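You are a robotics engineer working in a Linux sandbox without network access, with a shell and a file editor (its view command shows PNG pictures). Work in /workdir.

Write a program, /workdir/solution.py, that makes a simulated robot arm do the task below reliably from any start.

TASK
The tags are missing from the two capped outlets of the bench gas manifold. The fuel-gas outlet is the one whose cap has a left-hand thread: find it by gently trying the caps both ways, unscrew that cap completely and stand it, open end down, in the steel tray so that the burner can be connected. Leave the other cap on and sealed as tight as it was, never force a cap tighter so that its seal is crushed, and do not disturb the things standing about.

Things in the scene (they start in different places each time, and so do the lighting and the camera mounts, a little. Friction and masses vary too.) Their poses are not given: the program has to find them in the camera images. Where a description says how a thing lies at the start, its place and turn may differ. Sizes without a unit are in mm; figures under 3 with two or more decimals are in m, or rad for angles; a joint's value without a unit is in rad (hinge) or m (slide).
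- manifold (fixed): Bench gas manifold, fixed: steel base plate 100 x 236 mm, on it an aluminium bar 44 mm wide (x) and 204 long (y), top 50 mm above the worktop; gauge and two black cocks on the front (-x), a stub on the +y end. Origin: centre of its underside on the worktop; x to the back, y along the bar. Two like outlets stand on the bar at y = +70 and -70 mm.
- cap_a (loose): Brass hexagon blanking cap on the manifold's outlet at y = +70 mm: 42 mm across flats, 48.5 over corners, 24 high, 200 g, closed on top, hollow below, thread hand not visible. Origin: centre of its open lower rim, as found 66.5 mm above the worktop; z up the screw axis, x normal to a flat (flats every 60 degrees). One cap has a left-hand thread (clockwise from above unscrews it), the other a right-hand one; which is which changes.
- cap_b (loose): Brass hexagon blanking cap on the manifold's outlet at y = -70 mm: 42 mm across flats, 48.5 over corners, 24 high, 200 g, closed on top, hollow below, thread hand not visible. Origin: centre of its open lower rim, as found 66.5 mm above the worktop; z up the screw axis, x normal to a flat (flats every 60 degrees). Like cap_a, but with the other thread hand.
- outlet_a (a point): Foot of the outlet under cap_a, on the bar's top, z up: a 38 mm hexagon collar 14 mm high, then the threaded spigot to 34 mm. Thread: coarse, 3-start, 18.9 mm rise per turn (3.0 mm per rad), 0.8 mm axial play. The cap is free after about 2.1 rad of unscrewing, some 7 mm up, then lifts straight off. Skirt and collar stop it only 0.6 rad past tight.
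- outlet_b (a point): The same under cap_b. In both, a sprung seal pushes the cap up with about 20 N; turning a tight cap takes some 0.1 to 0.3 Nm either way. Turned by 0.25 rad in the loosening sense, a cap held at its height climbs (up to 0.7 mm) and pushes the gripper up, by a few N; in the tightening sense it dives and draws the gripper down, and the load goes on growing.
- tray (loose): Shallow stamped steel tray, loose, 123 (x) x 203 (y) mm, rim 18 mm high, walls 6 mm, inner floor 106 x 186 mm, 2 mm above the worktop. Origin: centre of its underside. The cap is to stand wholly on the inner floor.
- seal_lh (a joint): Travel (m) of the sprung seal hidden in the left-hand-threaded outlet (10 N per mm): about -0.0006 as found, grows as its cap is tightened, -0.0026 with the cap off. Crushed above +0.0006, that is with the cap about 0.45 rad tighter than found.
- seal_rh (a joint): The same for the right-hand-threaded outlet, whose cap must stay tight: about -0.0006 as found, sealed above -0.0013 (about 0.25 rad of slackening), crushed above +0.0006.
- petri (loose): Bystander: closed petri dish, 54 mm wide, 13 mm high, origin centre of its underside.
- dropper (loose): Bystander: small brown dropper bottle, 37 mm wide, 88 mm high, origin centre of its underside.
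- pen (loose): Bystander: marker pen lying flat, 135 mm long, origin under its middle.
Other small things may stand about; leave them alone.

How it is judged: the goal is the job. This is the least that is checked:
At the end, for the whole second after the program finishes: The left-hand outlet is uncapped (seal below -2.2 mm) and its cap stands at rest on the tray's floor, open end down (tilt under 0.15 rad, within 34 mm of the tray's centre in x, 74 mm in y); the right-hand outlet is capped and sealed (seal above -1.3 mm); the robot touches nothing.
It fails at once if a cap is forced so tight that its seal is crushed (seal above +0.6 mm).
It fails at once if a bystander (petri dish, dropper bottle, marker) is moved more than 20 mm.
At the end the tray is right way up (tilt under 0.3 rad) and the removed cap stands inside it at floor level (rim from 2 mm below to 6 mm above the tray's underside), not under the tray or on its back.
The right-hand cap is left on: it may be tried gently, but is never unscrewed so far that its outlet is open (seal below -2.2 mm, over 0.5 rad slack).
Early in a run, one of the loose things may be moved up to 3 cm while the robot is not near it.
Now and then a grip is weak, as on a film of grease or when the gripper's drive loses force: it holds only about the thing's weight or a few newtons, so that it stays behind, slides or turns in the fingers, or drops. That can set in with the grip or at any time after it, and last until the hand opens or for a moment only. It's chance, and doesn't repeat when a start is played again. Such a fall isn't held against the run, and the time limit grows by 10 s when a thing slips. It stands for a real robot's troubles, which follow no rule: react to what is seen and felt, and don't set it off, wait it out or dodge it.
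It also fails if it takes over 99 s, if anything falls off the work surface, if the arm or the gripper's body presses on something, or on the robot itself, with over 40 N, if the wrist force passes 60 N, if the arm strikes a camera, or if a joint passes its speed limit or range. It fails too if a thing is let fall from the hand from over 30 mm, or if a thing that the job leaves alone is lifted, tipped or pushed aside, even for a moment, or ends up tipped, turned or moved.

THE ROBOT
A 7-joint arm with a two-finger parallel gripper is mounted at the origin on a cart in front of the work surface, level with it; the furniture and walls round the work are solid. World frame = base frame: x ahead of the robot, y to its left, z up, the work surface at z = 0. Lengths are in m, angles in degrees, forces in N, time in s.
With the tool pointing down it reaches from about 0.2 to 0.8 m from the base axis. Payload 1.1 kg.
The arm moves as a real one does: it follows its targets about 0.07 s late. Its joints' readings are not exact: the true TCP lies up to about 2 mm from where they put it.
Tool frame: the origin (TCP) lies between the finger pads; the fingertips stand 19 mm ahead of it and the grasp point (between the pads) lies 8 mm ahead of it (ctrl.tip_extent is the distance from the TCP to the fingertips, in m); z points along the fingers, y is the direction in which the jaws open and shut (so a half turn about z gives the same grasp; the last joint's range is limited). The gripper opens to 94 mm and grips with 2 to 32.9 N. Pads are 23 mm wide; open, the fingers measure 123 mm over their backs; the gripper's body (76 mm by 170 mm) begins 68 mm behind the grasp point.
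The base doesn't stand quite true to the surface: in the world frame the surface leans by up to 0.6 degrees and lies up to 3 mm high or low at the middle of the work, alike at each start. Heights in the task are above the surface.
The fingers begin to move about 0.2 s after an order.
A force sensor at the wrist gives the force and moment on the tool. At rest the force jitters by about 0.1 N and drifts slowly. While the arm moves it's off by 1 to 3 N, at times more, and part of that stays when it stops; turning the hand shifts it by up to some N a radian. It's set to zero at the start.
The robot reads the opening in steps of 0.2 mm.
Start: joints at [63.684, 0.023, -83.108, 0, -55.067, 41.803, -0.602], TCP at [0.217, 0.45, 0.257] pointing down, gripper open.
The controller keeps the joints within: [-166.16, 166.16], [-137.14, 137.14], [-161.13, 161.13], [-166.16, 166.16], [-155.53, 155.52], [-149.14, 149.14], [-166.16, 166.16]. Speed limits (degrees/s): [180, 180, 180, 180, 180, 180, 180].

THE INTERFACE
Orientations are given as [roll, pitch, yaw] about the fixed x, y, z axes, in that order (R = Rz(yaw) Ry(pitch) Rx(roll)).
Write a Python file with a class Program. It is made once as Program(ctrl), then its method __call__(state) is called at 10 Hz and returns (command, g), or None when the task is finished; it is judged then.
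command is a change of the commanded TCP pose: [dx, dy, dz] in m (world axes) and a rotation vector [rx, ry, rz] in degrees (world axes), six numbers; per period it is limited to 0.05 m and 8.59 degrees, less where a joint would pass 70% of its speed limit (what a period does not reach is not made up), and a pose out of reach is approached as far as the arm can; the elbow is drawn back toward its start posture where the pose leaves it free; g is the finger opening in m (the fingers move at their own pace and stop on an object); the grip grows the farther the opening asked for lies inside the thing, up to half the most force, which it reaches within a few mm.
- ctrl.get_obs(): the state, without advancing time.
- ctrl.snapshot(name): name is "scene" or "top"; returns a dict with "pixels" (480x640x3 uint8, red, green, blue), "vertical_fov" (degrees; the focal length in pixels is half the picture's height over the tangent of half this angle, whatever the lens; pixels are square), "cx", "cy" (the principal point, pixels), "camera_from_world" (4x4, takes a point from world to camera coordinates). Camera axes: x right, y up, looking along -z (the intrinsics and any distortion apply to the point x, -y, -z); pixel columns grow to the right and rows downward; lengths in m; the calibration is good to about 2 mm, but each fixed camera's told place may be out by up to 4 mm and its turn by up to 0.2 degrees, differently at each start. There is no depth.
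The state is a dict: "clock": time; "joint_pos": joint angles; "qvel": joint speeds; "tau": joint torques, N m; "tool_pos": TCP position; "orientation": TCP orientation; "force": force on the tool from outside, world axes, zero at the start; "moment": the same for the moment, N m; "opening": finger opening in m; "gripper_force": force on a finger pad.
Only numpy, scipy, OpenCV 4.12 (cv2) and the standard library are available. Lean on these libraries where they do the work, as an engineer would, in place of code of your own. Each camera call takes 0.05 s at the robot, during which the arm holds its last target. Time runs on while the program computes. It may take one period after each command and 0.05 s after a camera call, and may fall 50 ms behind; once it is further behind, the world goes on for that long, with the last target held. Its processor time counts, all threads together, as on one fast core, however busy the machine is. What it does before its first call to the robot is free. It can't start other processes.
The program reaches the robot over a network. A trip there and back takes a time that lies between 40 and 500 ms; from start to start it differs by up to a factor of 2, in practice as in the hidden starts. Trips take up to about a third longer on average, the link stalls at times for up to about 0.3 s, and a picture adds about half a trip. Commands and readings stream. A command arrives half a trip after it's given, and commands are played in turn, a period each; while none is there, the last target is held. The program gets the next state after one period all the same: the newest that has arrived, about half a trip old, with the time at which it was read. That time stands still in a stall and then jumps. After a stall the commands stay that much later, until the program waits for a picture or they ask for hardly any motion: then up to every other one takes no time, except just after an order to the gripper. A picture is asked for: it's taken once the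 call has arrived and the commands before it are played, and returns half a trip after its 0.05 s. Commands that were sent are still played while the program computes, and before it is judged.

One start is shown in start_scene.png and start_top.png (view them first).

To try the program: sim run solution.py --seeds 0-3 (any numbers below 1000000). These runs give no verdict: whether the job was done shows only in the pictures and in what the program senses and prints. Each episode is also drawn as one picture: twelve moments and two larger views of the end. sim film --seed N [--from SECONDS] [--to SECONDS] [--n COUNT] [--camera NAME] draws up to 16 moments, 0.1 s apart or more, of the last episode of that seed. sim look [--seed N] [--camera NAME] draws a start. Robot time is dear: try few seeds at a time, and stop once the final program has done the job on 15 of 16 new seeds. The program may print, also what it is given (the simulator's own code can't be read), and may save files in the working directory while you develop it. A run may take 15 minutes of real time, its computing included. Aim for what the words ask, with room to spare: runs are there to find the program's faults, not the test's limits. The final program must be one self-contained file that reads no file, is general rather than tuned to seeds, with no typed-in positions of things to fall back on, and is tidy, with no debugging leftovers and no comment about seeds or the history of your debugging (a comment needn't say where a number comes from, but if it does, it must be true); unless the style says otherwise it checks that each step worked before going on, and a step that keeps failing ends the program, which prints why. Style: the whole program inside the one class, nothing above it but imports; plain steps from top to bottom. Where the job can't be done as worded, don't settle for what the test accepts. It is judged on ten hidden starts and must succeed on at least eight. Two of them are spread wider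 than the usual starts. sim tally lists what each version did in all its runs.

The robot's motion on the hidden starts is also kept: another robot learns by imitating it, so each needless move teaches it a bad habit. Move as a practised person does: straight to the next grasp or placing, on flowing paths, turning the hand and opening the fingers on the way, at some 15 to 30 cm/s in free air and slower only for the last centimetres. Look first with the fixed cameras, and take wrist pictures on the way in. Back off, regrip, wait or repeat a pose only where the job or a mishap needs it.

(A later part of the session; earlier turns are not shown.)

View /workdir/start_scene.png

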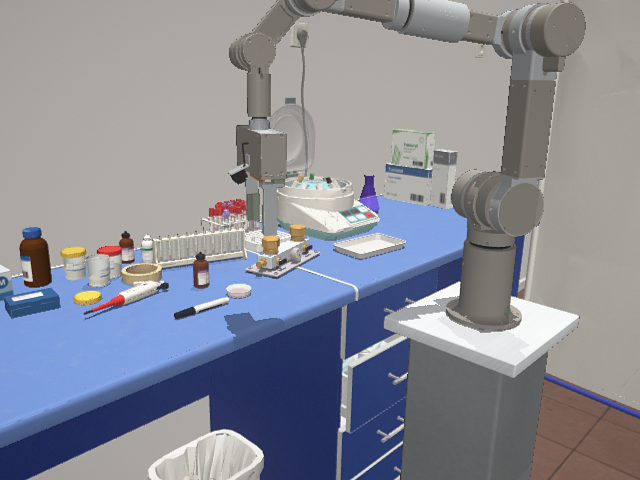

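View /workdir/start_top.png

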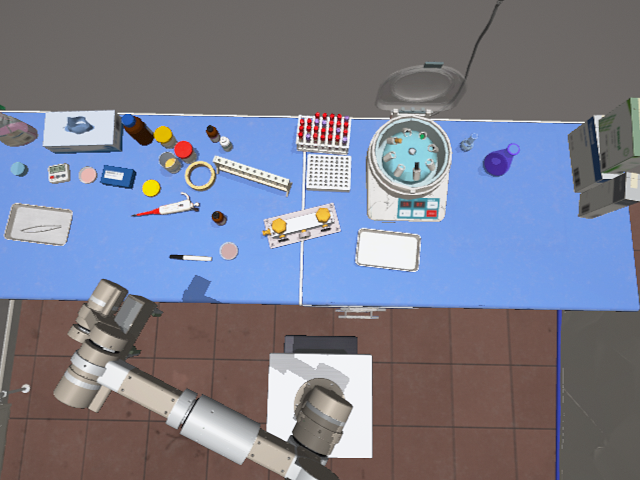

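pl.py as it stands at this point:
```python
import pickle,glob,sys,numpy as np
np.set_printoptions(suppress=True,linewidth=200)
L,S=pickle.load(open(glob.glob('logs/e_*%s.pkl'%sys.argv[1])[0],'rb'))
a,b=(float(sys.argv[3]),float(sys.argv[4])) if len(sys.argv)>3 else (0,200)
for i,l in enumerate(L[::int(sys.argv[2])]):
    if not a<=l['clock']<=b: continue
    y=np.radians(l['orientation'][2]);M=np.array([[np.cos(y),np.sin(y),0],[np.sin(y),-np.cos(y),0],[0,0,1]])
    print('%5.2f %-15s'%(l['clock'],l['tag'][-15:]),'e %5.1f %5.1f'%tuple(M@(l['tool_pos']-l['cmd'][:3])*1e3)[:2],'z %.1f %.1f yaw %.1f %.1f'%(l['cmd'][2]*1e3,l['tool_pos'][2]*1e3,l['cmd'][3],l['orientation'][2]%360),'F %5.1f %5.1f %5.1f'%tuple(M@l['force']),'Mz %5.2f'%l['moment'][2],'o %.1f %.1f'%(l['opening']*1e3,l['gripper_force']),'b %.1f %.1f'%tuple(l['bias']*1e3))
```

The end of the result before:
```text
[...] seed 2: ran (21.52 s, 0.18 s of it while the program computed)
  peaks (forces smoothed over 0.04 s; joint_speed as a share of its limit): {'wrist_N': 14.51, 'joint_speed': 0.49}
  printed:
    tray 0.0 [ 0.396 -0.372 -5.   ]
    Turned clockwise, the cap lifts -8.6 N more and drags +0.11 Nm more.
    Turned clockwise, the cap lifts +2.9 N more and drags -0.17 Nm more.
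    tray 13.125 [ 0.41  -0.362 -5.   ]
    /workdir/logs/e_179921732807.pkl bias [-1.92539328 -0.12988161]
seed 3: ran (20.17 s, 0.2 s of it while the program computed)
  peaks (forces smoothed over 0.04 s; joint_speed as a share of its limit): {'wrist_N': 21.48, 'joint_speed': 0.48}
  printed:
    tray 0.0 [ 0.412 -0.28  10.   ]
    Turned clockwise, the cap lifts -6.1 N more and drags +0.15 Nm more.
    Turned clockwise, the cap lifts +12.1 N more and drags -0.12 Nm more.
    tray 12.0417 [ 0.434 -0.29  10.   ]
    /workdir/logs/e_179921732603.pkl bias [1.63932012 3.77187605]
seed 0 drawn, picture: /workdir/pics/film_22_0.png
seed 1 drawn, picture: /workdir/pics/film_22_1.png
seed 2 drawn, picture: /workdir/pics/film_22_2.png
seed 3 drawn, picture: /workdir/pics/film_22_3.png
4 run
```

```bash
cd /workdir; python3 pl.py 2807 1 2.3 30; python3 pl.py 1962 2 8 30
```

View /workdir/pics/film_22_1.png

```text
 2.34 reach_c/travel  e -39.8  81.0 z 130.1 160.4 yaw 249.2 248.4 F  -0.1  -0.2  -0.0 Mz -0.01 o 70.1 0.0 b 0.0 0.0
 2.45 reach_c/travel  e -29.7  61.3 z 117.5 152.0 yaw 249.2 248.7 F   0.4   0.6  -0.4 Mz  0.00 o 70.1 0.0 b 0.0 0.0
 2.55 reach_c/travel  e -17.1  38.0 z 106.5 143.5 yaw 249.2 249.0 F   0.9   0.9   0.9 Mz -0.00 o 70.1 0.0 b 0.0 0.0
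 2.65 reach_c/travel  e  -5.6  17.7 z 98.7 134.5 yaw 249.2 249.1 F  -0.1  -0.2  -0.7 Mz -0.00 o 70.1 0.0 b 0.0 0.0
 2.72 reach_c/travel  e  -0.7   8.1 z 93.3 127.6 yaw 249.2 249.1 F   0.1  -0.4  -0.8 Mz  0.00 o 70.1 0.0 b 0.0 0.0
 2.84 reach_c/travel  e   0.1  -0.6 z 89.5 115.6 yaw 249.2 249.1 F   0.2  -0.3  -0.7 Mz -0.00 o 70.1 0.0 b 0.0 0.0
 2.94 reach_c/travel  e  -0.6  -1.8 z 89.0 106.7 yaw 249.2 249.2 F  -0.2   0.1  -0.3 Mz  0.01 o 70.1 0.0 b 0.0 0.0
 3.05 is_left/grip    e  -0.2  -1.0 z 89.0 98.2 yaw 249.2 249.2 F   1.1  -0.4   0.0 Mz  0.01 o 70.1 0.0 b 0.0 0.0
 3.14 is_left/grip    e  -0.0  -0.7 z 89.0 93.2 yaw 249.2 249.2 F   0.5  -0.3   0.1 Mz  0.00 o 70.1 0.0 b 0.0 0.0
 3.23 is_left/grip    e   0.2  -0.4 z 89.0 90.5 yaw 249.2 249.2 F   0.8  -0.5  -0.2 Mz -0.00 o 70.1 0.0 b 0.0 0.0
 3.35 is_left/grip    e   0.1  -0.5 z 89.0 90.1 yaw 249.2 249.2 F   0.3  -0.6   0.3 Mz -0.00 o 70.1 0.0 b 0.0 0.0
 3.45 is_left/grip    e   0.0  -0.5 z 89.0 90.2 yaw 249.2 249.2 F   0.3  -0.3   0.2 Mz  0.01 o 68.5 0.0 b 0.0 0.0
 3.55 is_left/grip    e   0.1  -0.6 z 89.0 90.2 yaw 249.2 249.2 F   0.2  -0.5   0.3 Mz  0.01 o 52.7 0.0 b 0.0 0.0
 3.65 is_left/grip    e   0.2   1.4 z 89.0 89.7 yaw 249.2 249.1 F  -1.1   4.7   5.1 Mz  0.01 o 42.0 16.4 b 0.0 0.0
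 3.74 is_left/grip    e   0.2  -0.0 z 89.0 89.7 yaw 249.2 249.1 F  -1.2   4.7   5.0 Mz  0.01 o 42.0 16.4 b 0.0 0.0
 3.83 is_left/turn_to e   0.2  -0.0 z 89.0 89.7 yaw 250.6 249.1 F  -1.2   4.7   5.1 Mz  0.01 o 42.0 16.4 b 0.0 0.0
 3.94 is_left/turn_to e   0.0   0.1 z 89.0 89.8 yaw 253.7 249.1 F  -1.4   4.6   5.1 Mz  0.01 o 42.0 16.4 b -1.2 0.4
 4.05 is_left/turn_to e   0.0   0.0 z 89.0 89.7 yaw 256.8 249.1 F  -1.3   4.2   9.4 Mz  0.02 o 42.0 16.4 b -1.3 0.5
 4.14 is_left/turn_to e   0.0   0.0 z 89.0 89.6 yaw 258.2 249.5 F  -1.1   5.2  11.2 Mz -0.04 o 42.0 16.4 b -1.3 0.5
 4.24 is_left/turn_to e   0.0   0.0 z 89.0 89.6 yaw 258.2 251.5 F  -1.3   4.7  11.1 Mz -0.10 o 42.0 16.4 b -1.3 0.5
 4.35 is_left/turn_to e   0.0  -0.1 z 89.0 89.6 yaw 258.2 254.7 F  -0.9   4.3  12.0 Mz -0.07 o 42.0 16.5 b -1.2 0.5
 4.45 is_left/turn_to e   0.0  -0.1 z 89.0 89.7 yaw 258.2 257.0 F  -1.6   3.9  13.5 Mz -0.07 o 42.0 16.5 b -1.2 0.7
 4.53 is_left/turn_to e   0.0  -0.1 z 89.0 89.7 yaw 257.2 257.9 F  -1.2   4.3  13.8 Mz -0.07 o 42.0 16.5 b -1.1 0.9
 4.65 is_left/turn_to e   0.0  -0.1 z 89.0 89.7 yaw 254.7 258.0 F  -1.2   3.6  13.7 Mz -0.07 o 42.0 16.5 b -1.0 1.2
 4.73 is_left/turn_to e   0.0  -0.2 z 89.0 89.7 yaw 251.1 258.0 F  -1.3   3.7  13.8 Mz -0.07 o 42.0 16.5 b -0.9 1.4
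 4.73 is_left/turn_to e   0.0  -0.3 z 89.0 89.7 yaw 247.3 258.0 F  -1.3   3.7  13.8 Mz -0.07 o 42.0 16.5 b -0.9 1.6
 4.95 is_left/turn_to e   0.0  -0.4 z 89.0 89.7 yaw 243.8 256.2 F  -0.4   3.5  12.2 Mz  0.09 o 42.0 16.5 b -0.8 1.7
 5.05 is_left/turn_to e   0.0  -0.5 z 89.0 89.6 yaw 241.2 254.2 F   0.5   3.6  11.3 Mz  0.10 o 42.0 16.5 b -0.8 1.8
 5.15 is_left/turn_to e   0.0  -0.6 z 89.0 89.6 yaw 240.2 251.0 F   2.3   2.5  10.1 Mz  0.11 o 42.0 16.5 b -0.8 1.7
 5.25 is_left/turn_to e   0.0  -0.5 z 89.0 89.6 yaw 240.2 247.3 F   1.7   1.6   8.4 Mz  0.16 o 42.0 16.4 b -0.8 1.4
 5.33 is_left/turn_to e   0.0  -0.3 z 89.0 89.5 yaw 240.2 244.7 F   1.6   1.5   6.4 Mz  0.17 o 42.0 16.4 b -1.0 0.9
 5.44 is_left/turn_to e   0.0  -0.2 z 89.0 89.3 yaw 240.2 241.6 F   1.4   1.8   8.1 Mz  0.18 o 42.0 16.5 b -1.1 0.4
 5.55 leave_a/turn_to e  -0.0  -0.1 z 89.0 89.3 yaw 241.6 240.5 F   1.8   1.4   7.2 Mz  0.18 o 42.0 16.5 b -1.2 0.1
 5.65 leave_a/turn_to e  -0.0  -0.1 z 89.0 89.3 yaw 244.7 240.3 F   1.6   1.2   6.9 Mz  0.18 o 42.0 16.5 b -1.2 -0.1
 5.72 leave_a/turn_to e  -0.0  -0.1 z 89.0 89.3 yaw 247.8 240.3 F   1.7   1.1   7.1 Mz  0.18 o 42.0 16.5 b -1.3 -0.2
 5.84 leave_a/turn_to e  -0.0  -0.1 z 89.0 89.3 yaw 249.2 240.4 F   1.7   1.1   7.2 Mz  0.15 o 42.0 16.5 b -1.3 -0.3
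 5.95 leave_a/turn_to e  -0.0  -0.2 z 89.0 89.4 yaw 249.2 241.9 F   1.6   1.8   8.5 Mz -0.01 o 42.0 16.4 b -1.3 -0.3
 6.05 leave_a/turn_to e  -0.0  -0.2 z 89.0 89.4 yaw 249.2 244.7 F   0.9   3.4  12.8 Mz -0.07 o 42.0 16.4 b -1.3 -0.4
 6.15 leave_a/turn_to e  -0.0  -0.2 z 89.0 89.5 yaw 249.2 247.4 F  -0.4   3.3  13.7 Mz -0.07 o 42.0 16.5 b -1.3 -0.4
 6.21 leave_a/turn_to e  -0.0  -0.2 z 89.0 89.5 yaw 249.2 248.4 F  -0.1   3.1  14.0 Mz -0.08 o 42.0 16.5 b -1.3 -0.4
 6.35 leave_a/let_go  e   0.0  -0.2 z 89.0 89.5 yaw 249.2 249.0 F  -0.2   2.7  14.1 Mz -0.06 o 42.0 16.5 b -1.3 -0.4
 6.45 leave_a/let_go  e  -0.0  -0.2 z 89.0 89.5 yaw 249.2 249.0 F   0.0   2.7  14.1 Mz -0.06 o 42.0 16.5 b -1.3 -0.4
 6.52 leave_a/let_go  e   0.0  -0.2 z 89.0 89.5 yaw 249.2 249.0 F   0.0   2.8  14.1 Mz -0.07 o 42.0 16.5 b -1.3 -0.4
 6.63 leave_a/let_go  e  -0.0  -0.2 z 89.0 89.5 yaw 249.2 249.0 F  -0.1   2.7  14.0 Mz -0.07 o 42.0 16.5 b -1.3 -0.4
 6.74 leave_a/let_go  e   0.0  -0.2 z 89.0 89.5 yaw 249.2 249.0 F  -0.0   2.7  14.1 Mz -0.07 o 42.0 16.5 b -1.3 -0.4
 6.83 leave_a/let_go  e   0.0  -0.2 z 89.0 89.0 yaw 249.2 249.1 F  -0.1  -0.6   0.6 Mz  0.01 o 46.3 0.0 b -1.3 -0.4
 6.95 reach_c/travel  e   0.1  -0.2 z 94.0 88.8 yaw 249.2 249.1 F   0.1  -0.5   0.1 Mz  0.00 o 65.3 0.0 b -1.3 -0.4
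 7.04 reach_c/travel  e   0.1  -0.2 z 104.0 88.8 yaw 249.2 249.1 F   0.1  -0.3   0.1 Mz  0.00 o 69.3 0.0 b -1.3 -0.4
 7.15 reach_c/travel  e   0.1  -0.2 z 119.0 88.8 yaw 249.2 249.1 F   0.0  -0.3   0.4 Mz -0.00 o 69.9 0.0 b -1.3 -0.4
 7.21 reach_c/travel  e  -7.9  -2.1 z 135.4 88.8 yaw 251.0 249.1 F   0.1  -0.1   0.3 Mz  0.01 o 69.9 0.0 b -1.3 -0.4
 7.35 reach_c/travel  e -30.6  -6.4 z 141.9 89.9 yaw 256.0 249.1 F  -0.2   0.5  -0.8 Mz -0.01 o 70.1 0.0 b -1.3 -0.4
 7.42 reach_c/travel  e -56.8 -10.2 z 143.9 95.6 yaw 261.9 249.1 F   1.7   0.1  -1.4 Mz  0.00 o 70.1 0.0 b -1.3 -0.4
 7.55 reach_c/travel  e -84.9 -18.0 z 143.6 116.5 yaw 267.8 249.6 F   0.2  -1.6   0.4 Mz  0.00 o 70.1 0.0 b -1.3 -0.4
 7.63 reach_c/travel  e -109.0 -26.3 z 140.7 132.1 yaw 273.6 251.6 F  -1.3  -0.7   0.2 Mz -0.01 o 70.1 0.0 b -1.3 -0.4
 7.75 reach_c/travel  e -105.4 -38.7 z 132.4 147.3 yaw 278.0 257.3 F  -0.3  -0.5  -1.0 Mz -0.00 o 70.1 0.0 b -1.3 -0.4
 7.85 reach_c/travel  e -79.5 -38.5 z 117.7 149.9 yaw 278.8 263.0 F   2.6   1.9  -0.4 Mz -0.01 o 70.1 0.0 b -1.3 -0.4
 7.94 reach_c/travel  e -53.2 -32.2 z 106.6 149.4 yaw 278.8 268.4 F   0.2   1.7  -0.1 Mz -0.00 o 70.1 0.0 b -1.3 -0.4
 8.04 reach_c/travel  e -27.5 -21.1 z 98.8 146.6 yaw 278.8 274.0 F  -1.0   1.1   0.9 Mz -0.00 o 70.1 0.0 b -1.3 -0.4
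 8.15 reach_c/travel  e  -8.4  -8.8 z 93.4 138.2 yaw 278.8 278.1 F   2.6   0.6   1.4 Mz  0.01 o 70.1 0.0 b -1.3 -0.4
 8.25 reach_c/travel  e  -3.6  -3.2 z 89.6 125.8 yaw 278.8 279.2 F  -0.3   0.4  -0.2 Mz  0.00 o 70.1 0.0 b -1.3 -0.4
 8.34 reach_c/travel  e  -2.5  -3.3 z 89.0 114.7 yaw 278.8 279.3 F  -0.2  -0.2   0.2 Mz -0.01 o 70.1 0.0 b -1.3 -0.4
 8.45 is_left/grip    e  -1.8  -2.0 z 89.0 103.1 yaw 278.8 279.2 F   1.3  -1.1  -0.8 Mz -0.00 o 70.1 0.0 b -1.3 -0.4
 8.54 is_left/grip    e  -1.1  -1.1 z 89.0 96.3 yaw 278.8 279.1 F   0.0  -0.7  -0.5 Mz  0.00 o 70.1 0.0 b -1.3 -0.4
 8.64 is_left/grip    e  -0.5  -0.6 z 89.0 91.7 yaw 278.8 279.0 F   0.9  -0.6  -0.4 Mz  0.01 o 70.1 0.0 b -1.3 -0.4
 8.74 is_left/grip    e  -0.2  -0.2 z 89.0 90.2 yaw 278.8 278.9 F   0.1  -0.3  -0.5 Mz  0.01 o 70.1 0.0 b -1.3 -0.4
 8.85 is_left/grip    e   0.1  -0.4 z 89.0 90.2 yaw 278.8 278.9 F   0.2  -0.1  -0.0 Mz  0.00 o 70.1 0.0 b -1.3 -0.4
 8.91 is_left/grip    e   0.2  -0.5 z 89.0 90.2 yaw 278.8 278.9 F   0.2  -0.2  -0.0 Mz -0.01 o 68.5 0.0 b -1.3 -0.4
 9.05 is_left/grip    e   0.3  -0.5 z 89.0 90.2 yaw 278.8 278.9 F   0.8  -1.8  -0.4 Mz  0.02 o 44.5 3.0 b -1.3 -0.4
 9.13 is_left/grip    e   0.2   0.7 z 89.0 89.9 yaw 278.8 278.9 F   0.2   4.2   6.6 Mz  0.02 o 42.0 16.5 b -1.3 -0.4
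 9.23 is_left/grip    e   0.2   0.0 z 89.0 89.9 yaw 278.8 278.9 F   0.2   4.2   6.7 Mz  0.03 o 42.0 16.5 b -1.3 -0.4
 9.35 is_left/turn_to e   0.1   0.0 z 89.0 89.8 yaw 280.3 278.8 F  -0.1   3.2   2.2 Mz  0.02 o 42.0 16.5 b -1.3 -0.4
 9.42 is_left/turn_to e   0.0   0.1 z 89.0 89.8 yaw 283.3 278.9 F  -0.0   3.4   2.2 Mz  0.01 o 42.0 16.5 b -2.0 -0.5
 9.53 is_left/turn_to e   0.0   0.0 z 89.0 89.8 yaw 286.4 278.9 F   0.1   3.1   3.2 Mz  0.02 o 42.0 16.5 b -2.0 -0.5
 9.62 is_left/turn_to e   0.0   0.0 z 89.0 89.2 yaw 287.8 278.9 F   0.0   2.3   3.0 Mz -0.00 o 42.0 16.5 b -2.0 -0.5
 9.75 is_left/turn_to e   0.0   0.0 z 89.0 88.8 yaw 287.8 280.6 F   0.5   1.4   2.5 Mz -0.13 o 42.0 16.5 b -2.0 -0.5
 9.81 is_left/turn_to e   0.0   0.0 z 89.0 88.8 yaw 287.8 282.2 F   0.4   1.8   1.3 Mz -0.16 o 42.0 16.5 b -2.0 -0.6
 9.93 is_left/turn_to e  -0.0   0.0 z 89.0 88.7 yaw 287.8 284.8 F   1.5   2.0  -0.3 Mz -0.22 o 42.0 16.5 b -2.0 -0.6
10.05 is_left/turn_to e  -0.0  -0.0 z 89.0 88.5 yaw 286.9 287.3 F   0.4   1.0   0.5 Mz -0.21 o 42.0 16.5 b -2.0 -0.6
10.12 is_left/turn_to e   0.0  -0.0 z 89.0 88.5 yaw 284.3 287.7 F   0.6   0.9  -0.2 Mz -0.20 o 42.0 16.5 b -2.0 -0.5
10.25 is_left/turn_to e   0.0  -0.0 z 89.0 88.5 yaw 280.8 287.8 F   1.8   1.5  -0.4 Mz -0.19 o 42.0 16.5 b -2.1 -0.5
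10.34 is_left/turn_to e   0.0  -0.0 z 89.0 88.5 yaw 276.9 287.4 F   0.8   1.3  -0.0 Mz -0.07 o 42.0 16.4 b -2.1 -0.5
10.45 is_left/turn_to e  -0.0  -0.0 z 89.0 88.6 yaw 273.4 285.4 F   0.8   2.3   2.8 Mz  0.06 o 42.0 16.4 b -2.1 -0.4
10.53 is_left/turn_to e  -0.0  -0.1 z 89.0 88.6 yaw 270.8 282.8 F  -0.0   1.8   2.5 Mz  0.10 o 42.0 16.4 b -2.1 -0.4
10.65 is_left/turn_to e  -0.0  -0.1 z 89.0 88.6 yaw 269.8 278.6 F   0.9   0.5   2.1 Mz  0.12 o 42.0 16.4 b -2.0 -0.5
10.73 is_left/turn_to e  -0.0  -0.1 z 89.0 88.6 yaw 269.8 275.8 F   1.1   0.7   2.4 Mz  0.12 o 42.0 16.4 b -2.0 -0.6
10.85 is_left/turn_to e  -0.0  -0.1 z 89.0 88.6 yaw 269.8 272.2 F   1.5   1.3   3.0 Mz  0.05 o 42.0 16.4 b -1.9 -0.8
10.95 is_left/turn_to e  -0.0  -0.1 z 89.0 88.6 yaw 269.8 270.5 F   1.2   0.5   3.1 Mz  0.05 o 42.0 16.5 b -1.9 -1.0
11.05 unscrew         e  -0.0  -0.0 z 89.1 88.6 yaw 267.8 270.0 F   1.0   0.5   3.2 Mz  0.02 o 42.0 16.5 b -1.9 -1.2
11.15 unscrew         e  -0.0   0.1 z 89.4 88.6 yaw 263.8 269.9 F   1.0   0.2   1.1 Mz  0.04 o 42.0 16.5 b -1.8 -1.2
11.25 unscrew         e  -0.0   0.2 z 89.6 88.7 yaw 257.8 269.8 F   0.8   0.3  -3.1 Mz  0.04 o 42.0 16.4 b -1.8 -1.3
11.33 unscrew         e  -0.1   0.4 z 90.0 88.9 yaw 250.8 268.9 F   0.9   0.8  -3.2 Mz  0.05 o 42.0 16.4 b -1.8 -1.3
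11.45 unscrew         e  -0.1   0.5 z 90.3 89.2 yaw 243.8 265.5 F   0.3   0.2  -1.9 Mz  0.05 o 42.0 16.4 b -1.8 -1.3
11.54 unscrew         e  -0.1   0.5 z 90.7 89.3 yaw 236.8 260.9 F   1.0  -0.2  -0.2 Mz  0.06 o 42.0 16.4 b -1.8 -1.3
11.64 unscrew         e  -0.1   0.6 z 91.1 89.6 yaw 229.8 254.5 F   0.6   0.2   0.7 Mz  0.04 o 42.0 16.4 b -1.9 -1.2
11.73 unscrew         e  -0.1   0.6 z 91.5 89.8 yaw 222.8 248.2 F  -0.7  -0.1   3.0 Mz  0.03 o 42.0 16.4 b -1.9 -1.1
11.84 unscrew         e  -0.1   0.6 z 91.9 89.9 yaw 215.8 240.6 F   1.0  -1.5   2.9 Mz  0.02 o 42.0 16.4 b -1.9 -1.0
11.91 unscrew         e  -0.1   0.6 z 92.3 90.0 yaw 208.8 235.9 F   0.0  -1.1   3.0 Mz  0.02 o 42.0 16.4 b -1.9 -0.9
12.03 unscrew         e  -0.1   0.6 z 92.6 90.0 yaw 201.8 227.8 F   0.1  -1.1   1.4 Mz  0.03 o 42.0 16.4 b -1.9 -0.8
12.14 unscrew         e  -0.0   0.6 z 93.0 90.1 yaw 194.8 219.6 F  -0.1  -0.8   0.9 Mz  0.03 o 42.0 16.4 b -1.9 -0.6
12.25 unscrew         e  -0.0   0.5 z 93.4 90.4 yaw 187.8 212.1 F  -0.3  -1.9   1.6 Mz  0.03 o 42.0 16.4 b -1.9 -0.5
12.32 unscrew         e  -0.0   0.4 z 93.8 90.6 yaw 180.8 207.4 F  -0.3  -1.2   2.4 Mz  0.05 o 42.0 16.4 b -1.9 -0.4
12.42 unscrew         e  -0.0   0.3 z 94.2 90.9 yaw 173.8 201.2 F   0.3  -0.4   2.2 Mz  0.04 o 42.0 16.4 b -1.9 -0.3
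12.55 unscrew         e  -0.0   0.3 z 94.6 91.5 yaw 166.8 192.2 F  -0.2  -2.0  -0.1 Mz  0.04 o 42.0 16.4 b -1.9 -0.3
12.65 unscrew         e  -0.0   0.3 z 94.9 91.9 yaw 159.8 185.2 F  -0.1  -1.5   1.2 Mz  0.03 o 42.0 16.4 b -1.9 -0.2
12.72 unscrew         e  -0.0   0.2 z 95.3 92.1 yaw 152.8 180.0 F  -1.7  -2.1   1.5 Mz  0.03 o 42.0 16.4 b -1.9 -0.2
12.81 unscrew         e  -0.0   0.2 z 95.7 92.4 yaw 145.8 174.1 F  -0.2  -0.7   2.6 Mz  0.04 o 42.0 16.4 b -1.9 -0.2
12.93 unscrew         e  -0.0   0.2 z 95.9 92.7 yaw 142.3 166.0 F   0.5   0.2   2.7 Mz  0.05 o 42.0 16.4 b -1.9 -0.2
13.05 unscrew         e   0.0   0.2 z 96.0 92.9 yaw 140.8 157.2 F  -1.2  -0.9   1.8 Mz  0.03 o 42.0 16.4 b -1.9 -0.1
13.12 carry_t/travel  e  -0.0   0.2 z 101.0 93.1 yaw 140.8 152.0 F  -1.1  -0.5   3.4 Mz  0.05 o 42.0 16.4 b -1.9 -0.1
13.58 carry_t/travel  e   0.8  -0.3 z 111.0 94.5 yaw 140.8 140.8 F  -1.2  -1.3  -3.0 Mz -0.00 o 42.0 16.4 b -1.9 -0.1
13.68 carry_t/travel  e   0.9   0.1 z 126.0 95.4 yaw 140.9 140.8 F  -1.0  -0.4  -2.8 Mz  0.00 o 42.0 16.4 b -1.9 -0.1
13.77 carry_t/travel  e  10.5  14.5 z 135.0 97.6 yaw 141.1 140.8 F  -1.2  -0.6  -3.8 Mz -0.00 o 42.0 16.5 b -1.9 -0.1
13.87 carry_t/travel  e  24.4  34.9 z 139.2 105.3 yaw 141.4 140.8 F   0.5  -1.0  -3.9 Mz  0.00 o 42.0 16.4 b -1.9 -0.1
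13.97 carry_t/travel  e  38.7  58.9 z 141.6 116.0 yaw 141.7 140.8 F   0.3  -0.0  -2.7 Mz  0.00 o 42.0 16.4 b -1.9 -0.1
14.07 carry_t/travel  e  52.0  80.6 z 143.0 128.3 yaw 142.1 141.1 F   0.4   1.4  -1.5 Mz  0.00 o 42.0 16.4 b -1.9 -0.1
14.18 carry_t/travel  e  55.1  89.9 z 143.7 138.7 yaw 142.4 141.6 F  -0.2   0.7  -1.2 Mz -0.01 o 42.0 16.4 b -1.9 -0.1
14.28 carry_t/travel  e  54.8  90.4 z 144.0 143.3 yaw 142.8 141.9 F   0.8   0.1  -3.0 Mz  0.01 o 42.0 16.5 b -1.9 -0.1
14.37 carry_t/travel  e  56.8  94.5 z 143.9 147.1 yaw 143.2 142.1 F  -1.4  -0.2  -2.4 Mz  0.00 o 42.0 16.5 b -1.9 -0.1
14.46 carry_t/travel  e  58.3  96.3 z 143.5 149.2 yaw 143.5 142.4 F   0.6  -0.3  -2.8 Mz -0.01 o 42.0 16.5 b -1.9 -0.1
14.57 carry_t/travel  e  57.0  94.5 z 142.6 149.8 yaw 143.9 142.8 F   2.0  -0.5  -1.3 Mz  0.00 o 42.0 16.5 b -1.9 -0.1
14.68 carry_t/travel  e  53.7  91.0 z 141.0 150.1 yaw 144.2 143.2 F   0.3  -0.1  -1.5 Mz -0.00 o 42.0 16.4 b -1.9 -0.1
14.78 carry_t/travel  e  54.2  93.2 z 138.0 150.0 yaw 144.6 143.5 F   1.5  -0.2  -1.4 Mz  0.01 o 42.0 16.5 b -1.9 -0.1
14.88 carry_t/travel  e  53.1  92.8 z 131.1 149.5 yaw 144.9 143.8 F   0.1  -0.6  -2.9 Mz -0.00 o 42.0 16.5 b -1.9 -0.1
14.97 carry_t/travel  e  42.8  76.3 z 105.9 148.7 yaw 145.0 144.2 F   1.3  -2.6  -1.0 Mz -0.00 o 42.0 16.5 b -1.9 -0.1
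15.08 carry_t/travel  e  26.1  48.3 z 80.8 146.5 yaw 145.0 144.6 F   1.1  -0.8  -1.5 Mz  0.00 o 42.0 16.5 b -1.9 -0.1
15.18 carry_t/travel  e  11.9  24.3 z 63.2 142.6 yaw 145.0 144.9 F   1.8   0.8  -2.2 Mz -0.01 o 42.0 16.5 b -1.9 -0.1
15.27 carry_t/travel  e   1.8   7.6 z 50.9 134.0 yaw 145.0 144.9 F   0.4  -3.2  -0.6 Mz -0.01 o 42.0 16.5 b -1.9 -0.1
15.35 carry_t/travel  e  -3.8   1.5 z 42.3 117.0 yaw 145.0 144.9 F   0.5  -1.1  -0.2 Mz -0.01 o 42.0 16.5 b -1.9 -0.1
15.47 carry_t/travel  e  -3.0   1.1 z 36.2 84.8 yaw 145.0 145.0 F   0.7  -2.0  -1.6 Mz  0.01 o 42.0 16.4 b -1.9 -0.1
15.58 carry_t/travel  e  -0.8   1.4 z 32.0 63.1 yaw 145.0 145.0 F   0.8  -0.4  -3.0 Mz -0.01 o 42.0 16.4 b -1.9 -0.1
15.68 carry_t/travel  e  -0.5   1.4 z 30.5 51.3 yaw 145.0 145.0 F   0.2   0.7  -2.9 Mz -0.00 o 42.0 16.4 b -1.9 -0.1
15.77 set_dow         e  -0.6   1.4 z 29.8 43.3 yaw 145.0 145.0 F   0.7   0.5  -1.7 Mz  0.01 o 42.0 16.4 b -1.9 -0.1
15.87 set_dow         e  -0.5   1.4 z 29.1 37.2 yaw 145.0 145.0 F   0.6  -0.2  -2.0 Mz  0.00 o 42.0 16.5 b -1.9 -0.1
15.97 set_dow         e  -0.3   1.3 z 28.4 32.9 yaw 145.0 145.0 F  -0.2  -0.5  -2.4 Mz  0.00 o 42.0 16.5 b -1.9 -0.1
16.07 set_dow         e  -0.1   0.7 z 27.7 31.5 yaw 145.0 145.0 F   0.4  -0.4  -2.0 Mz  0.00 o 42.0 16.4 b -1.9 -0.1
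16.18 set_dow         e  -0.3   0.5 z 27.0 30.9 yaw 145.0 145.0 F   0.4  -0.6  -2.1 Mz  0.01 o 42.0 16.4 b -1.9 -0.1
16.27 set_dow         e  -0.3   0.5 z 26.3 30.1 yaw 145.0 145.0 F  -0.0  -0.7  -2.1 Mz -0.00 o 42.0 16.4 b -1.9 -0.1
16.38 set_dow         e  -0.1   0.5 z 25.6 29.3 yaw 145.0 145.0 F  -0.1  -0.5  -2.3 Mz -0.00 o 42.0 16.4 b -1.9 -0.1
16.48 set_dow         e  -0.1   0.5 z 24.9 28.4 yaw 145.0 145.0 F  -0.1  -0.5  -2.2 Mz -0.00 o 42.0 16.4 b -1.9 -0.1
16.58 set_dow         e  -0.0   0.5 z 24.2 27.6 yaw 145.0 145.0 F   0.1  -0.4  -2.2 Mz  0.00 o 42.0 16.4 b -1.9 -0.1
16.68 set_dow         e  -0.0   0.5 z 23.5 26.9 yaw 145.0 145.0 F   0.4  -0.6  -2.6 Mz  0.00 o 42.0 16.4 b -1.9 -0.1
16.77 set_dow         e  -0.0   0.5 z 22.8 26.2 yaw 145.0 145.0 F   0.2  -0.8  -2.5 Mz -0.00 o 42.0 16.4 b -1.9 -0.1
16.79 set_dow         e  -0.0   0.5 z 22.1 26.1 yaw 145.0 145.0 F   0.0  -0.7  -2.5 Mz  0.01 o 42.0 16.4 b -1.9 -0.1
16.96 set_dow         e  -0.0   0.5 z 21.4 24.9 yaw 145.0 145.0 F   0.1  -0.5  -2.3 Mz  0.00 o 42.0 16.5 b -1.9 -0.1
17.07 set_dow         e   0.0   0.5 z 20.7 24.3 yaw 145.0 145.0 F   0.2  -0.3  -2.7 Mz  0.00 o 42.0 16.4 b -1.9 -0.1
17.18 set_dow         e  -0.0   0.5 z 20.7 23.7 yaw 145.0 145.0 F   0.3  -1.0  -2.5 Mz  0.01 o 42.0 16.4 b -1.9 -0.1
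17.24 set_dow         e  -0.0   0.5 z 20.7 23.3 yaw 145.0 145.0 F   0.3  -0.4  -2.5 Mz  0.01 o 42.0 16.4 b -1.9 -0.1
17.36 set_dow         e   0.0   0.5 z 20.7 22.4 yaw 145.0 145.0 F   0.5  -0.1  -2.4 Mz  0.00 o 42.0 16.4 b -1.9 -0.1
17.47 set_dow         e  -0.0   0.1 z 20.7 22.0 yaw 145.0 145.0 F   1.1  -0.4   1.5 Mz -0.00 o 42.0 16.5 b -1.9 -0.1
17.57 set_dow         e  -0.1   0.1 z 20.7 22.0 yaw 145.0 145.0 F   0.7  -0.2   1.2 Mz -0.00 o 42.0 16.5 b -1.9 -0.1
17.68 set_dow         e  -0.2   0.1 z 20.7 22.0 yaw 145.0 145.0 F   0.8  -0.5   1.2 Mz -0.00 o 42.0 16.5 b -1.9 -0.1
17.78 set_dow         e  -0.3   0.1 z 20.7 22.0 yaw 145.0 145.0 F   0.9  -0.6   1.3 Mz  0.01 o 42.0 16.5 b -1.9 -0.1
17.87 set_dow         e  -0.3   0.1 z 20.7 22.0 yaw 145.0 145.0 F   0.8  -0.3   1.5 Mz  0.00 o 42.0 16.5 b -1.9 -0.1
17.98 set_dow/let_go  e  -0.4   0.1 z 20.7 22.0 yaw 145.0 145.0 F   0.8  -0.6   1.5 Mz  0.00 o 42.0 16.5 b -1.9 -0.1
18.07 set_dow/let_go  e  -0.4   0.1 z 20.7 21.9 yaw 145.0 145.0 F   1.1  -0.3   3.0 Mz  0.00 o 42.0 16.5 b -1.9 -0.1
18.18 set_dow/let_go  e  -0.5   0.1 z 20.7 21.6 yaw 145.0 145.0 F   0.1  -0.2   3.0 Mz -0.01 o 42.0 16.5 b -1.9 -0.1
18.27 set_dow/let_go  e  -0.5   0.1 z 20.7 21.5 yaw 145.0 145.0 F   0.2   0.0   3.2 Mz  0.01 o 42.0 16.5 b -1.9 -0.1
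18.38 set_dow/let_go  e  -0.5   0.1 z 20.7 21.5 yaw 145.0 145.0 F   0.2  -0.0   3.2 Mz  0.00 o 42.0 16.5 b -1.9 -0.1
18.48 set_dow/let_go  e  -0.4   0.1 z 20.7 21.4 yaw 145.0 145.0 F  -0.5  -0.2   0.2 Mz  0.00 o 47.5 0.0 b -1.9 -0.1
18.57 withdra/travel  e  -0.3   0.1 z 25.7 21.1 yaw 145.0 145.0 F   0.5  -0.1  -0.4 Mz  0.00 o 54.4 0.0 b -1.9 -0.1
18.68 withdra/travel  e  -0.3   0.1 z 35.7 21.1 yaw 145.0 145.0 F   0.0  -0.4  -0.0 Mz  0.01 o 55.8 0.0 b -1.9 -0.1
18.77 withdra/travel  e  -0.3   0.1 z 50.7 21.1 yaw 145.0 145.0 F   0.1  -0.3  -0.1 Mz  0.00 o 56.0 0.0 b -1.9 -0.1
18.87 withdra/travel  e  -2.7   1.8 z 70.2 21.1 yaw 145.0 145.0 F   0.2  -0.2  -0.0 Mz  0.01 o 56.0 0.0 b -1.9 -0.1
18.97 withdra/travel  e -12.9  10.3 z 90.4 21.0 yaw 145.0 145.0 F  -0.1   0.1  -0.9 Mz  0.00 o 56.0 0.0 b -1.9 -0.1
18.97 withdra/travel  e -28.7  21.3 z 110.8 21.0 yaw 145.0 145.0 F  -0.1   0.1  -0.9 Mz  0.00 o 56.0 0.0 b -1.9 -0.1
19.18 withdra/travel  e -37.8  30.0 z 124.8 45.1 yaw 145.0 145.0 F  -0.2  -0.7  -0.5 Mz  0.01 o 56.0 0.0 b -1.9 -0.1
19.28 withdra/travel  e -46.7  35.1 z 134.3 67.5 yaw 145.0 145.2 F  -1.7  -0.3   0.3 Mz  0.01 o 56.0 0.0 b -1.9 -0.1
19.38 withdra/travel  e -46.8  32.9 z 140.9 89.8 yaw 145.0 145.4 F   0.5   0.9  -1.4 Mz -0.01 o 56.0 0.0 b -1.9 -0.1
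19.47 withdra/travel  e -39.7  26.0 z 145.5 111.3 yaw 145.0 145.3 F   0.3  -0.5   1.0 Mz  0.00 o 56.0 0.0 b -1.9 -0.1
19.58 withdra/travel  e -27.8  17.4 z 148.7 130.4 yaw 145.0 145.3 F   0.6  -1.3  -0.3 Mz  0.01 o 56.0 0.0 b -1.9 -0.1
19.66 withdra/travel  e -22.6  13.6 z 150.7 138.2 yaw 145.0 145.2 F  -0.6  -0.2  -0.2 Mz  0.00 o 56.0 0.0 b -1.9 -0.1
19.77                 e -13.2   7.9 z 150.7 144.7 yaw 145.0 145.2 F  -0.4  -0.6   0.4 Mz -0.01 o 56.0 0.0 b -1.9 -0.1
 8.01 is_left/grip    e  -0.9  -0.8 z 89.0 93.9 yaw 286.7 286.8 F  -0.9  -0.4   0.5 Mz  0.01 o 70.1 0.0 b 2.6 -2.8
 8.17 is_left/grip    e  -1.0  -0.5 z 89.0 90.3 yaw 286.7 286.8 F  -0.6  -0.8   0.2 Mz  0.01 o 70.1 0.0 b 2.6 -2.8
 8.40 is_left/grip    e  -1.0  -0.7 z 89.0 90.3 yaw 286.7 286.8 F  -0.6  -0.8   0.4 Mz  0.01 o 55.8 0.0 b 2.6 -2.8
 8.60 is_left/grip    e  -0.8  -0.0 z 89.0 90.3 yaw 286.7 286.8 F  -2.2  -0.0   2.1 Mz  0.02 o 42.0 16.4 b 2.6 -2.8
 8.79 is_left/turn_to e  -0.0  -0.2 z 89.0 90.3 yaw 291.2 286.7 F  -5.7  -0.8   3.3 Mz  0.03 o 42.0 16.4 b 3.7 -2.5
 9.00 is_left/turn_to e  -0.0  -0.1 z 89.0 89.9 yaw 295.7 287.4 F  -5.1  -0.3  16.3 Mz -0.05 o 42.0 16.5 b 3.9 -2.4
 9.20 is_left/turn_to e  -0.0   0.0 z 89.0 89.8 yaw 295.7 292.5 F  -2.6  -0.7  13.4 Mz -0.13 o 42.0 16.4 b 3.9 -2.5
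 9.38 is_left/turn_to e  -0.0   0.1 z 89.0 89.8 yaw 294.7 295.4 F  -1.9   0.2   9.3 Mz -0.13 o 42.0 16.4 b 3.9 -2.7
 9.59 is_left/turn_to e  -0.0   0.2 z 89.0 89.7 yaw 288.6 295.5 F  -1.7  -0.2   9.3 Mz -0.13 o 42.0 16.4 b 4.0 -2.8
 9.77 is_left/turn_to e  -0.0   0.3 z 89.0 89.8 yaw 281.3 294.3 F  -1.9  -0.0  11.6 Mz  0.00 o 42.0 16.4 b 4.0 -3.0
 9.98 is_left/turn_to e  -0.0   0.2 z 89.0 90.0 yaw 277.7 287.6 F  -1.8  -1.2  15.1 Mz  0.09 o 42.0 16.5 b 4.1 -3.1
10.20 is_left/turn_to e  -0.0   0.1 z 89.0 90.1 yaw 277.7 280.2 F  -1.2  -1.7  15.1 Mz  0.08 o 42.0 16.5 b 4.1 -3.2
10.41 unscrew         e  -0.0   0.0 z 89.2 90.2 yaw 275.7 277.9 F  -1.0  -0.5  14.8 Mz  0.05 o 42.0 16.5 b 4.1 -3.2
10.57 unscrew         e  -0.0   0.3 z 90.1 90.2 yaw 265.7 277.8 F  -1.0  -0.4  14.7 Mz  0.05 o 42.0 16.5 b 4.1 -3.2
10.80 unscrew         e  -0.1   0.5 z 91.1 90.4 yaw 251.7 273.9 F  -1.7   1.3  14.8 Mz  0.07 o 42.0 16.5 b 4.1 -3.2
11.00 unscrew         e  -0.1   0.5 z 92.1 90.8 yaw 237.7 262.5 F   0.8  -0.0  12.2 Mz  0.05 o 42.0 16.4 b 4.2 -3.4
11.20 unscrew         e  -0.2   0.8 z 93.0 91.2 yaw 223.7 248.6 F  -0.2  -0.5   9.4 Mz  0.04 o 42.0 16.4 b 4.2 -3.5
11.41 unscrew         e  -0.1   0.7 z 93.9 91.6 yaw 209.7 234.0 F  -1.7   0.1   7.1 Mz  0.04 o 42.0 16.4 b 4.2 -3.4
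11.57 unscrew         e  -0.2   0.6 z 94.8 92.0 yaw 195.7 222.9 F  -0.0  -0.2   7.3 Mz  0.06 o 42.0 16.4 b 4.2 -3.5
11.79 unscrew         e  -0.2   0.5 z 95.7 92.7 yaw 181.7 207.2 F  -1.7   0.8   8.1 Mz  0.08 o 42.0 16.4 b 4.2 -3.6
11.98 unscrew         e  -0.2   0.5 z 96.6 93.4 yaw 167.7 193.8 F   0.6  -1.9   8.8 Mz  0.09 o 42.0 16.4 b 4.2 -3.6
12.20 unscrew         e  -0.2   0.9 z 97.5 94.2 yaw 153.7 178.6 F   0.9   1.3   9.1 Mz  0.08 o 42.0 16.4 b 4.2 -3.6
12.40 unscrew         e  -0.1   0.5 z 98.0 94.9 yaw 148.7 164.6 F   1.4   0.9  11.3 Mz  0.09 o 42.0 16.5 b 4.2 -3.7
12.92 carry_t/travel  e  -0.2  -0.1 z 113.0 95.7 yaw 148.7 148.8 F   2.6  -0.4  12.3 Mz  0.08 o 42.0 16.5 b 4.2 -3.7
13.11 carry_t/travel  e  10.0  17.3 z 134.3 96.2 yaw 149.5 148.8 F   0.1   1.4  -0.8 Mz  0.02 o 42.0 16.4 b 4.2 -3.7
13.30 carry_t/travel  e  36.3  61.5 z 140.4 115.6 yaw 151.4 148.7 F   2.5   1.7  -1.9 Mz -0.01 o 42.0 16.4 b 4.2 -3.7
13.51 carry_t/travel  e  38.8  82.9 z 142.9 137.0 yaw 153.5 150.4 F   1.6   0.1  -1.8 Mz -0.01 o 42.0 16.4 b 4.2 -3.7
13.70 carry_t/travel  e  39.6  92.4 z 143.9 141.3 yaw 155.6 152.0 F   1.1  -0.1  -3.7 Mz  0.01 o 42.0 16.4 b 4.2 -3.7
13.91 carry_t/travel  e  37.0  91.8 z 143.9 144.9 yaw 157.7 154.1 F   0.4  -0.3  -2.1 Mz  0.01 o 42.0 16.4 b 4.2 -3.7
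14.08 carry_t/travel  e  37.6  99.4 z 143.2 147.8 yaw 159.8 155.9 F  -0.2   0.2  -1.9 Mz -0.01 o 42.0 16.4 b 4.2 -3.7
14.31 carry_t/travel  e  31.5  94.4 z 141.2 147.6 yaw 161.8 158.3 F   0.8  -0.5  -1.9 Mz  0.01 o 42.0 16.4 b 4.2 -3.7
14.51 carry_t/travel  e  27.9  95.5 z 135.9 146.7 yaw 163.9 160.3 F   1.9   1.2  -3.5 Mz  0.01 o 42.0 16.4 b 4.2 -3.7
14.72 carry_t/travel  e  17.6  68.2 z 100.9 144.1 yaw 165.0 162.5 F   1.3  -0.2  -1.5 Mz -0.00 o 42.0 16.4 b 4.2 -3.7
14.91 carry_t/travel  e   4.7  16.7 z 60.7 136.7 yaw 165.0 164.4 F   0.3  -0.4  -0.5 Mz  0.01 o 42.0 16.4 b 4.2 -3.7
15.09 carry_t/travel  e  -1.7  -1.9 z 41.1 100.4 yaw 165.0 164.8 F   0.1  -0.7  -0.6 Mz  0.01 o 42.0 16.4 b 4.2 -3.7
15.32 carry_t/travel  e   1.2  -0.8 z 31.4 54.7 yaw 165.0 164.8 F   1.2   0.6  -3.6 Mz  0.00 o 42.0 16.4 b 4.2 -3.7
15.51 set_dow         e   0.3  -1.1 z 29.8 39.4 yaw 165.0 164.8 F   0.7   0.5  -2.1 Mz  0.01 o 42.0 16.4 b 4.2 -3.7
15.71 set_dow         e   0.5  -1.1 z 28.4 31.8 yaw 165.0 164.8 F   1.5  -0.1  -2.5 Mz -0.00 o 42.0 16.4 b 4.2 -3.7
15.89 set_dow         e   0.1  -1.2 z 27.0 30.9 yaw 165.0 164.8 F   1.4  -0.0  -2.3 Mz  0.01 o 42.0 16.4 b 4.2 -3.7
16.11 set_dow         e  -0.2   0.3 z 25.6 29.0 yaw 165.0 165.0 F   1.4  -0.8  -2.0 Mz  0.02 o 42.0 16.4 b 4.2 -3.7
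16.32 set_dow         e  -0.2   0.7 z 24.2 27.4 yaw 165.0 165.0 F   1.1   0.2  -1.8 Mz  0.01 o 42.0 16.4 b 4.2 -3.7
16.49 set_dow         e  -0.1   0.3 z 22.8 26.2 yaw 165.0 165.0 F   1.3  -0.3  -1.9 Mz  0.02 o 42.0 16.4 b 4.2 -3.7
16.71 set_dow         e  -0.1   0.3 z 21.4 24.6 yaw 165.0 165.0 F   1.3  -0.1  -1.8 Mz  0.02 o 42.0 16.4 b 4.2 -3.7
16.91 set_dow         e  -0.2   0.2 z 20.7 23.9 yaw 165.0 165.0 F   1.9   0.1   2.2 Mz -0.00 o 42.0 16.4 b 4.2 -3.7
17.09 set_dow         e  -0.6   0.1 z 20.7 23.8 yaw 165.0 165.0 F   2.9   0.4   8.1 Mz -0.01 o 42.0 16.4 b 4.2 -3.7
17.30 set_dow         e  -1.0  -0.1 z 20.7 23.8 yaw 165.0 165.0 F   3.2   0.7   8.8 Mz -0.01 o 42.0 16.4 b 4.2 -3.7
17.50 set_dow         e  -1.1  -0.1 z 20.7 23.8 yaw 165.0 165.0 F   2.9   0.6   8.7 Mz -0.01 o 42.0 16.4 b 4.2 -3.7
17.70 set_dow/let_go  e  -1.1  -0.1 z 20.7 23.8 yaw 165.0 165.0 F   2.8   0.6   8.8 Mz -0.02 o 42.0 16.4 b 4.2 -3.7
17.91 set_dow/let_go  e  -1.2  -0.2 z 20.7 23.8 yaw 165.0 165.0 F   2.7   0.6   8.7 Mz -0.01 o 42.0 16.4 b 4.2 -3.7
18.11 set_dow/let_go  e  -1.4  -0.2 z 20.7 23.7 yaw 165.0 165.0 F   0.2   0.1   0.9 Mz  0.01 o 42.6 0.0 b 4.2 -3.7
18.31 withdra/travel  e  -1.0  -0.1 z 35.7 21.5 yaw 165.0 165.0 F   0.8  -0.3   0.0 Mz  0.01 o 55.6 0.0 b 4.2 -3.7
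18.51 withdra/travel  e  -3.6   0.8 z 70.2 21.4 yaw 165.0 165.0 F   1.1  -0.4   0.5 Mz  0.01 o 56.0 0.0 b 4.2 -3.7
18.71 withdra/travel  e -30.3  11.8 z 110.8 34.5 yaw 165.0 165.0 F   0.7  -1.5  -0.7 Mz  0.01 o 56.0 0.0 b 4.2 -3.7
18.91 withdra/travel  e -53.4  17.0 z 134.3 81.5 yaw 165.0 165.5 F  -0.6  -0.7   0.3 Mz  0.01 o 56.0 0.0 b 4.2 -3.7
19.11 withdra/travel  e -35.8  12.0 z 145.5 124.7 yaw 165.0 165.6 F   1.3  -0.3  -0.7 Mz  0.00 o 56.0 0.0 b 4.2 -3.7
19.30 withdra/travel  e -20.5   7.5 z 150.7 143.4 yaw 165.0 165.5 F   0.7  -0.3  -0.7 Mz  0.00 o 56.0 0.0 b 4.2 -3.7
```

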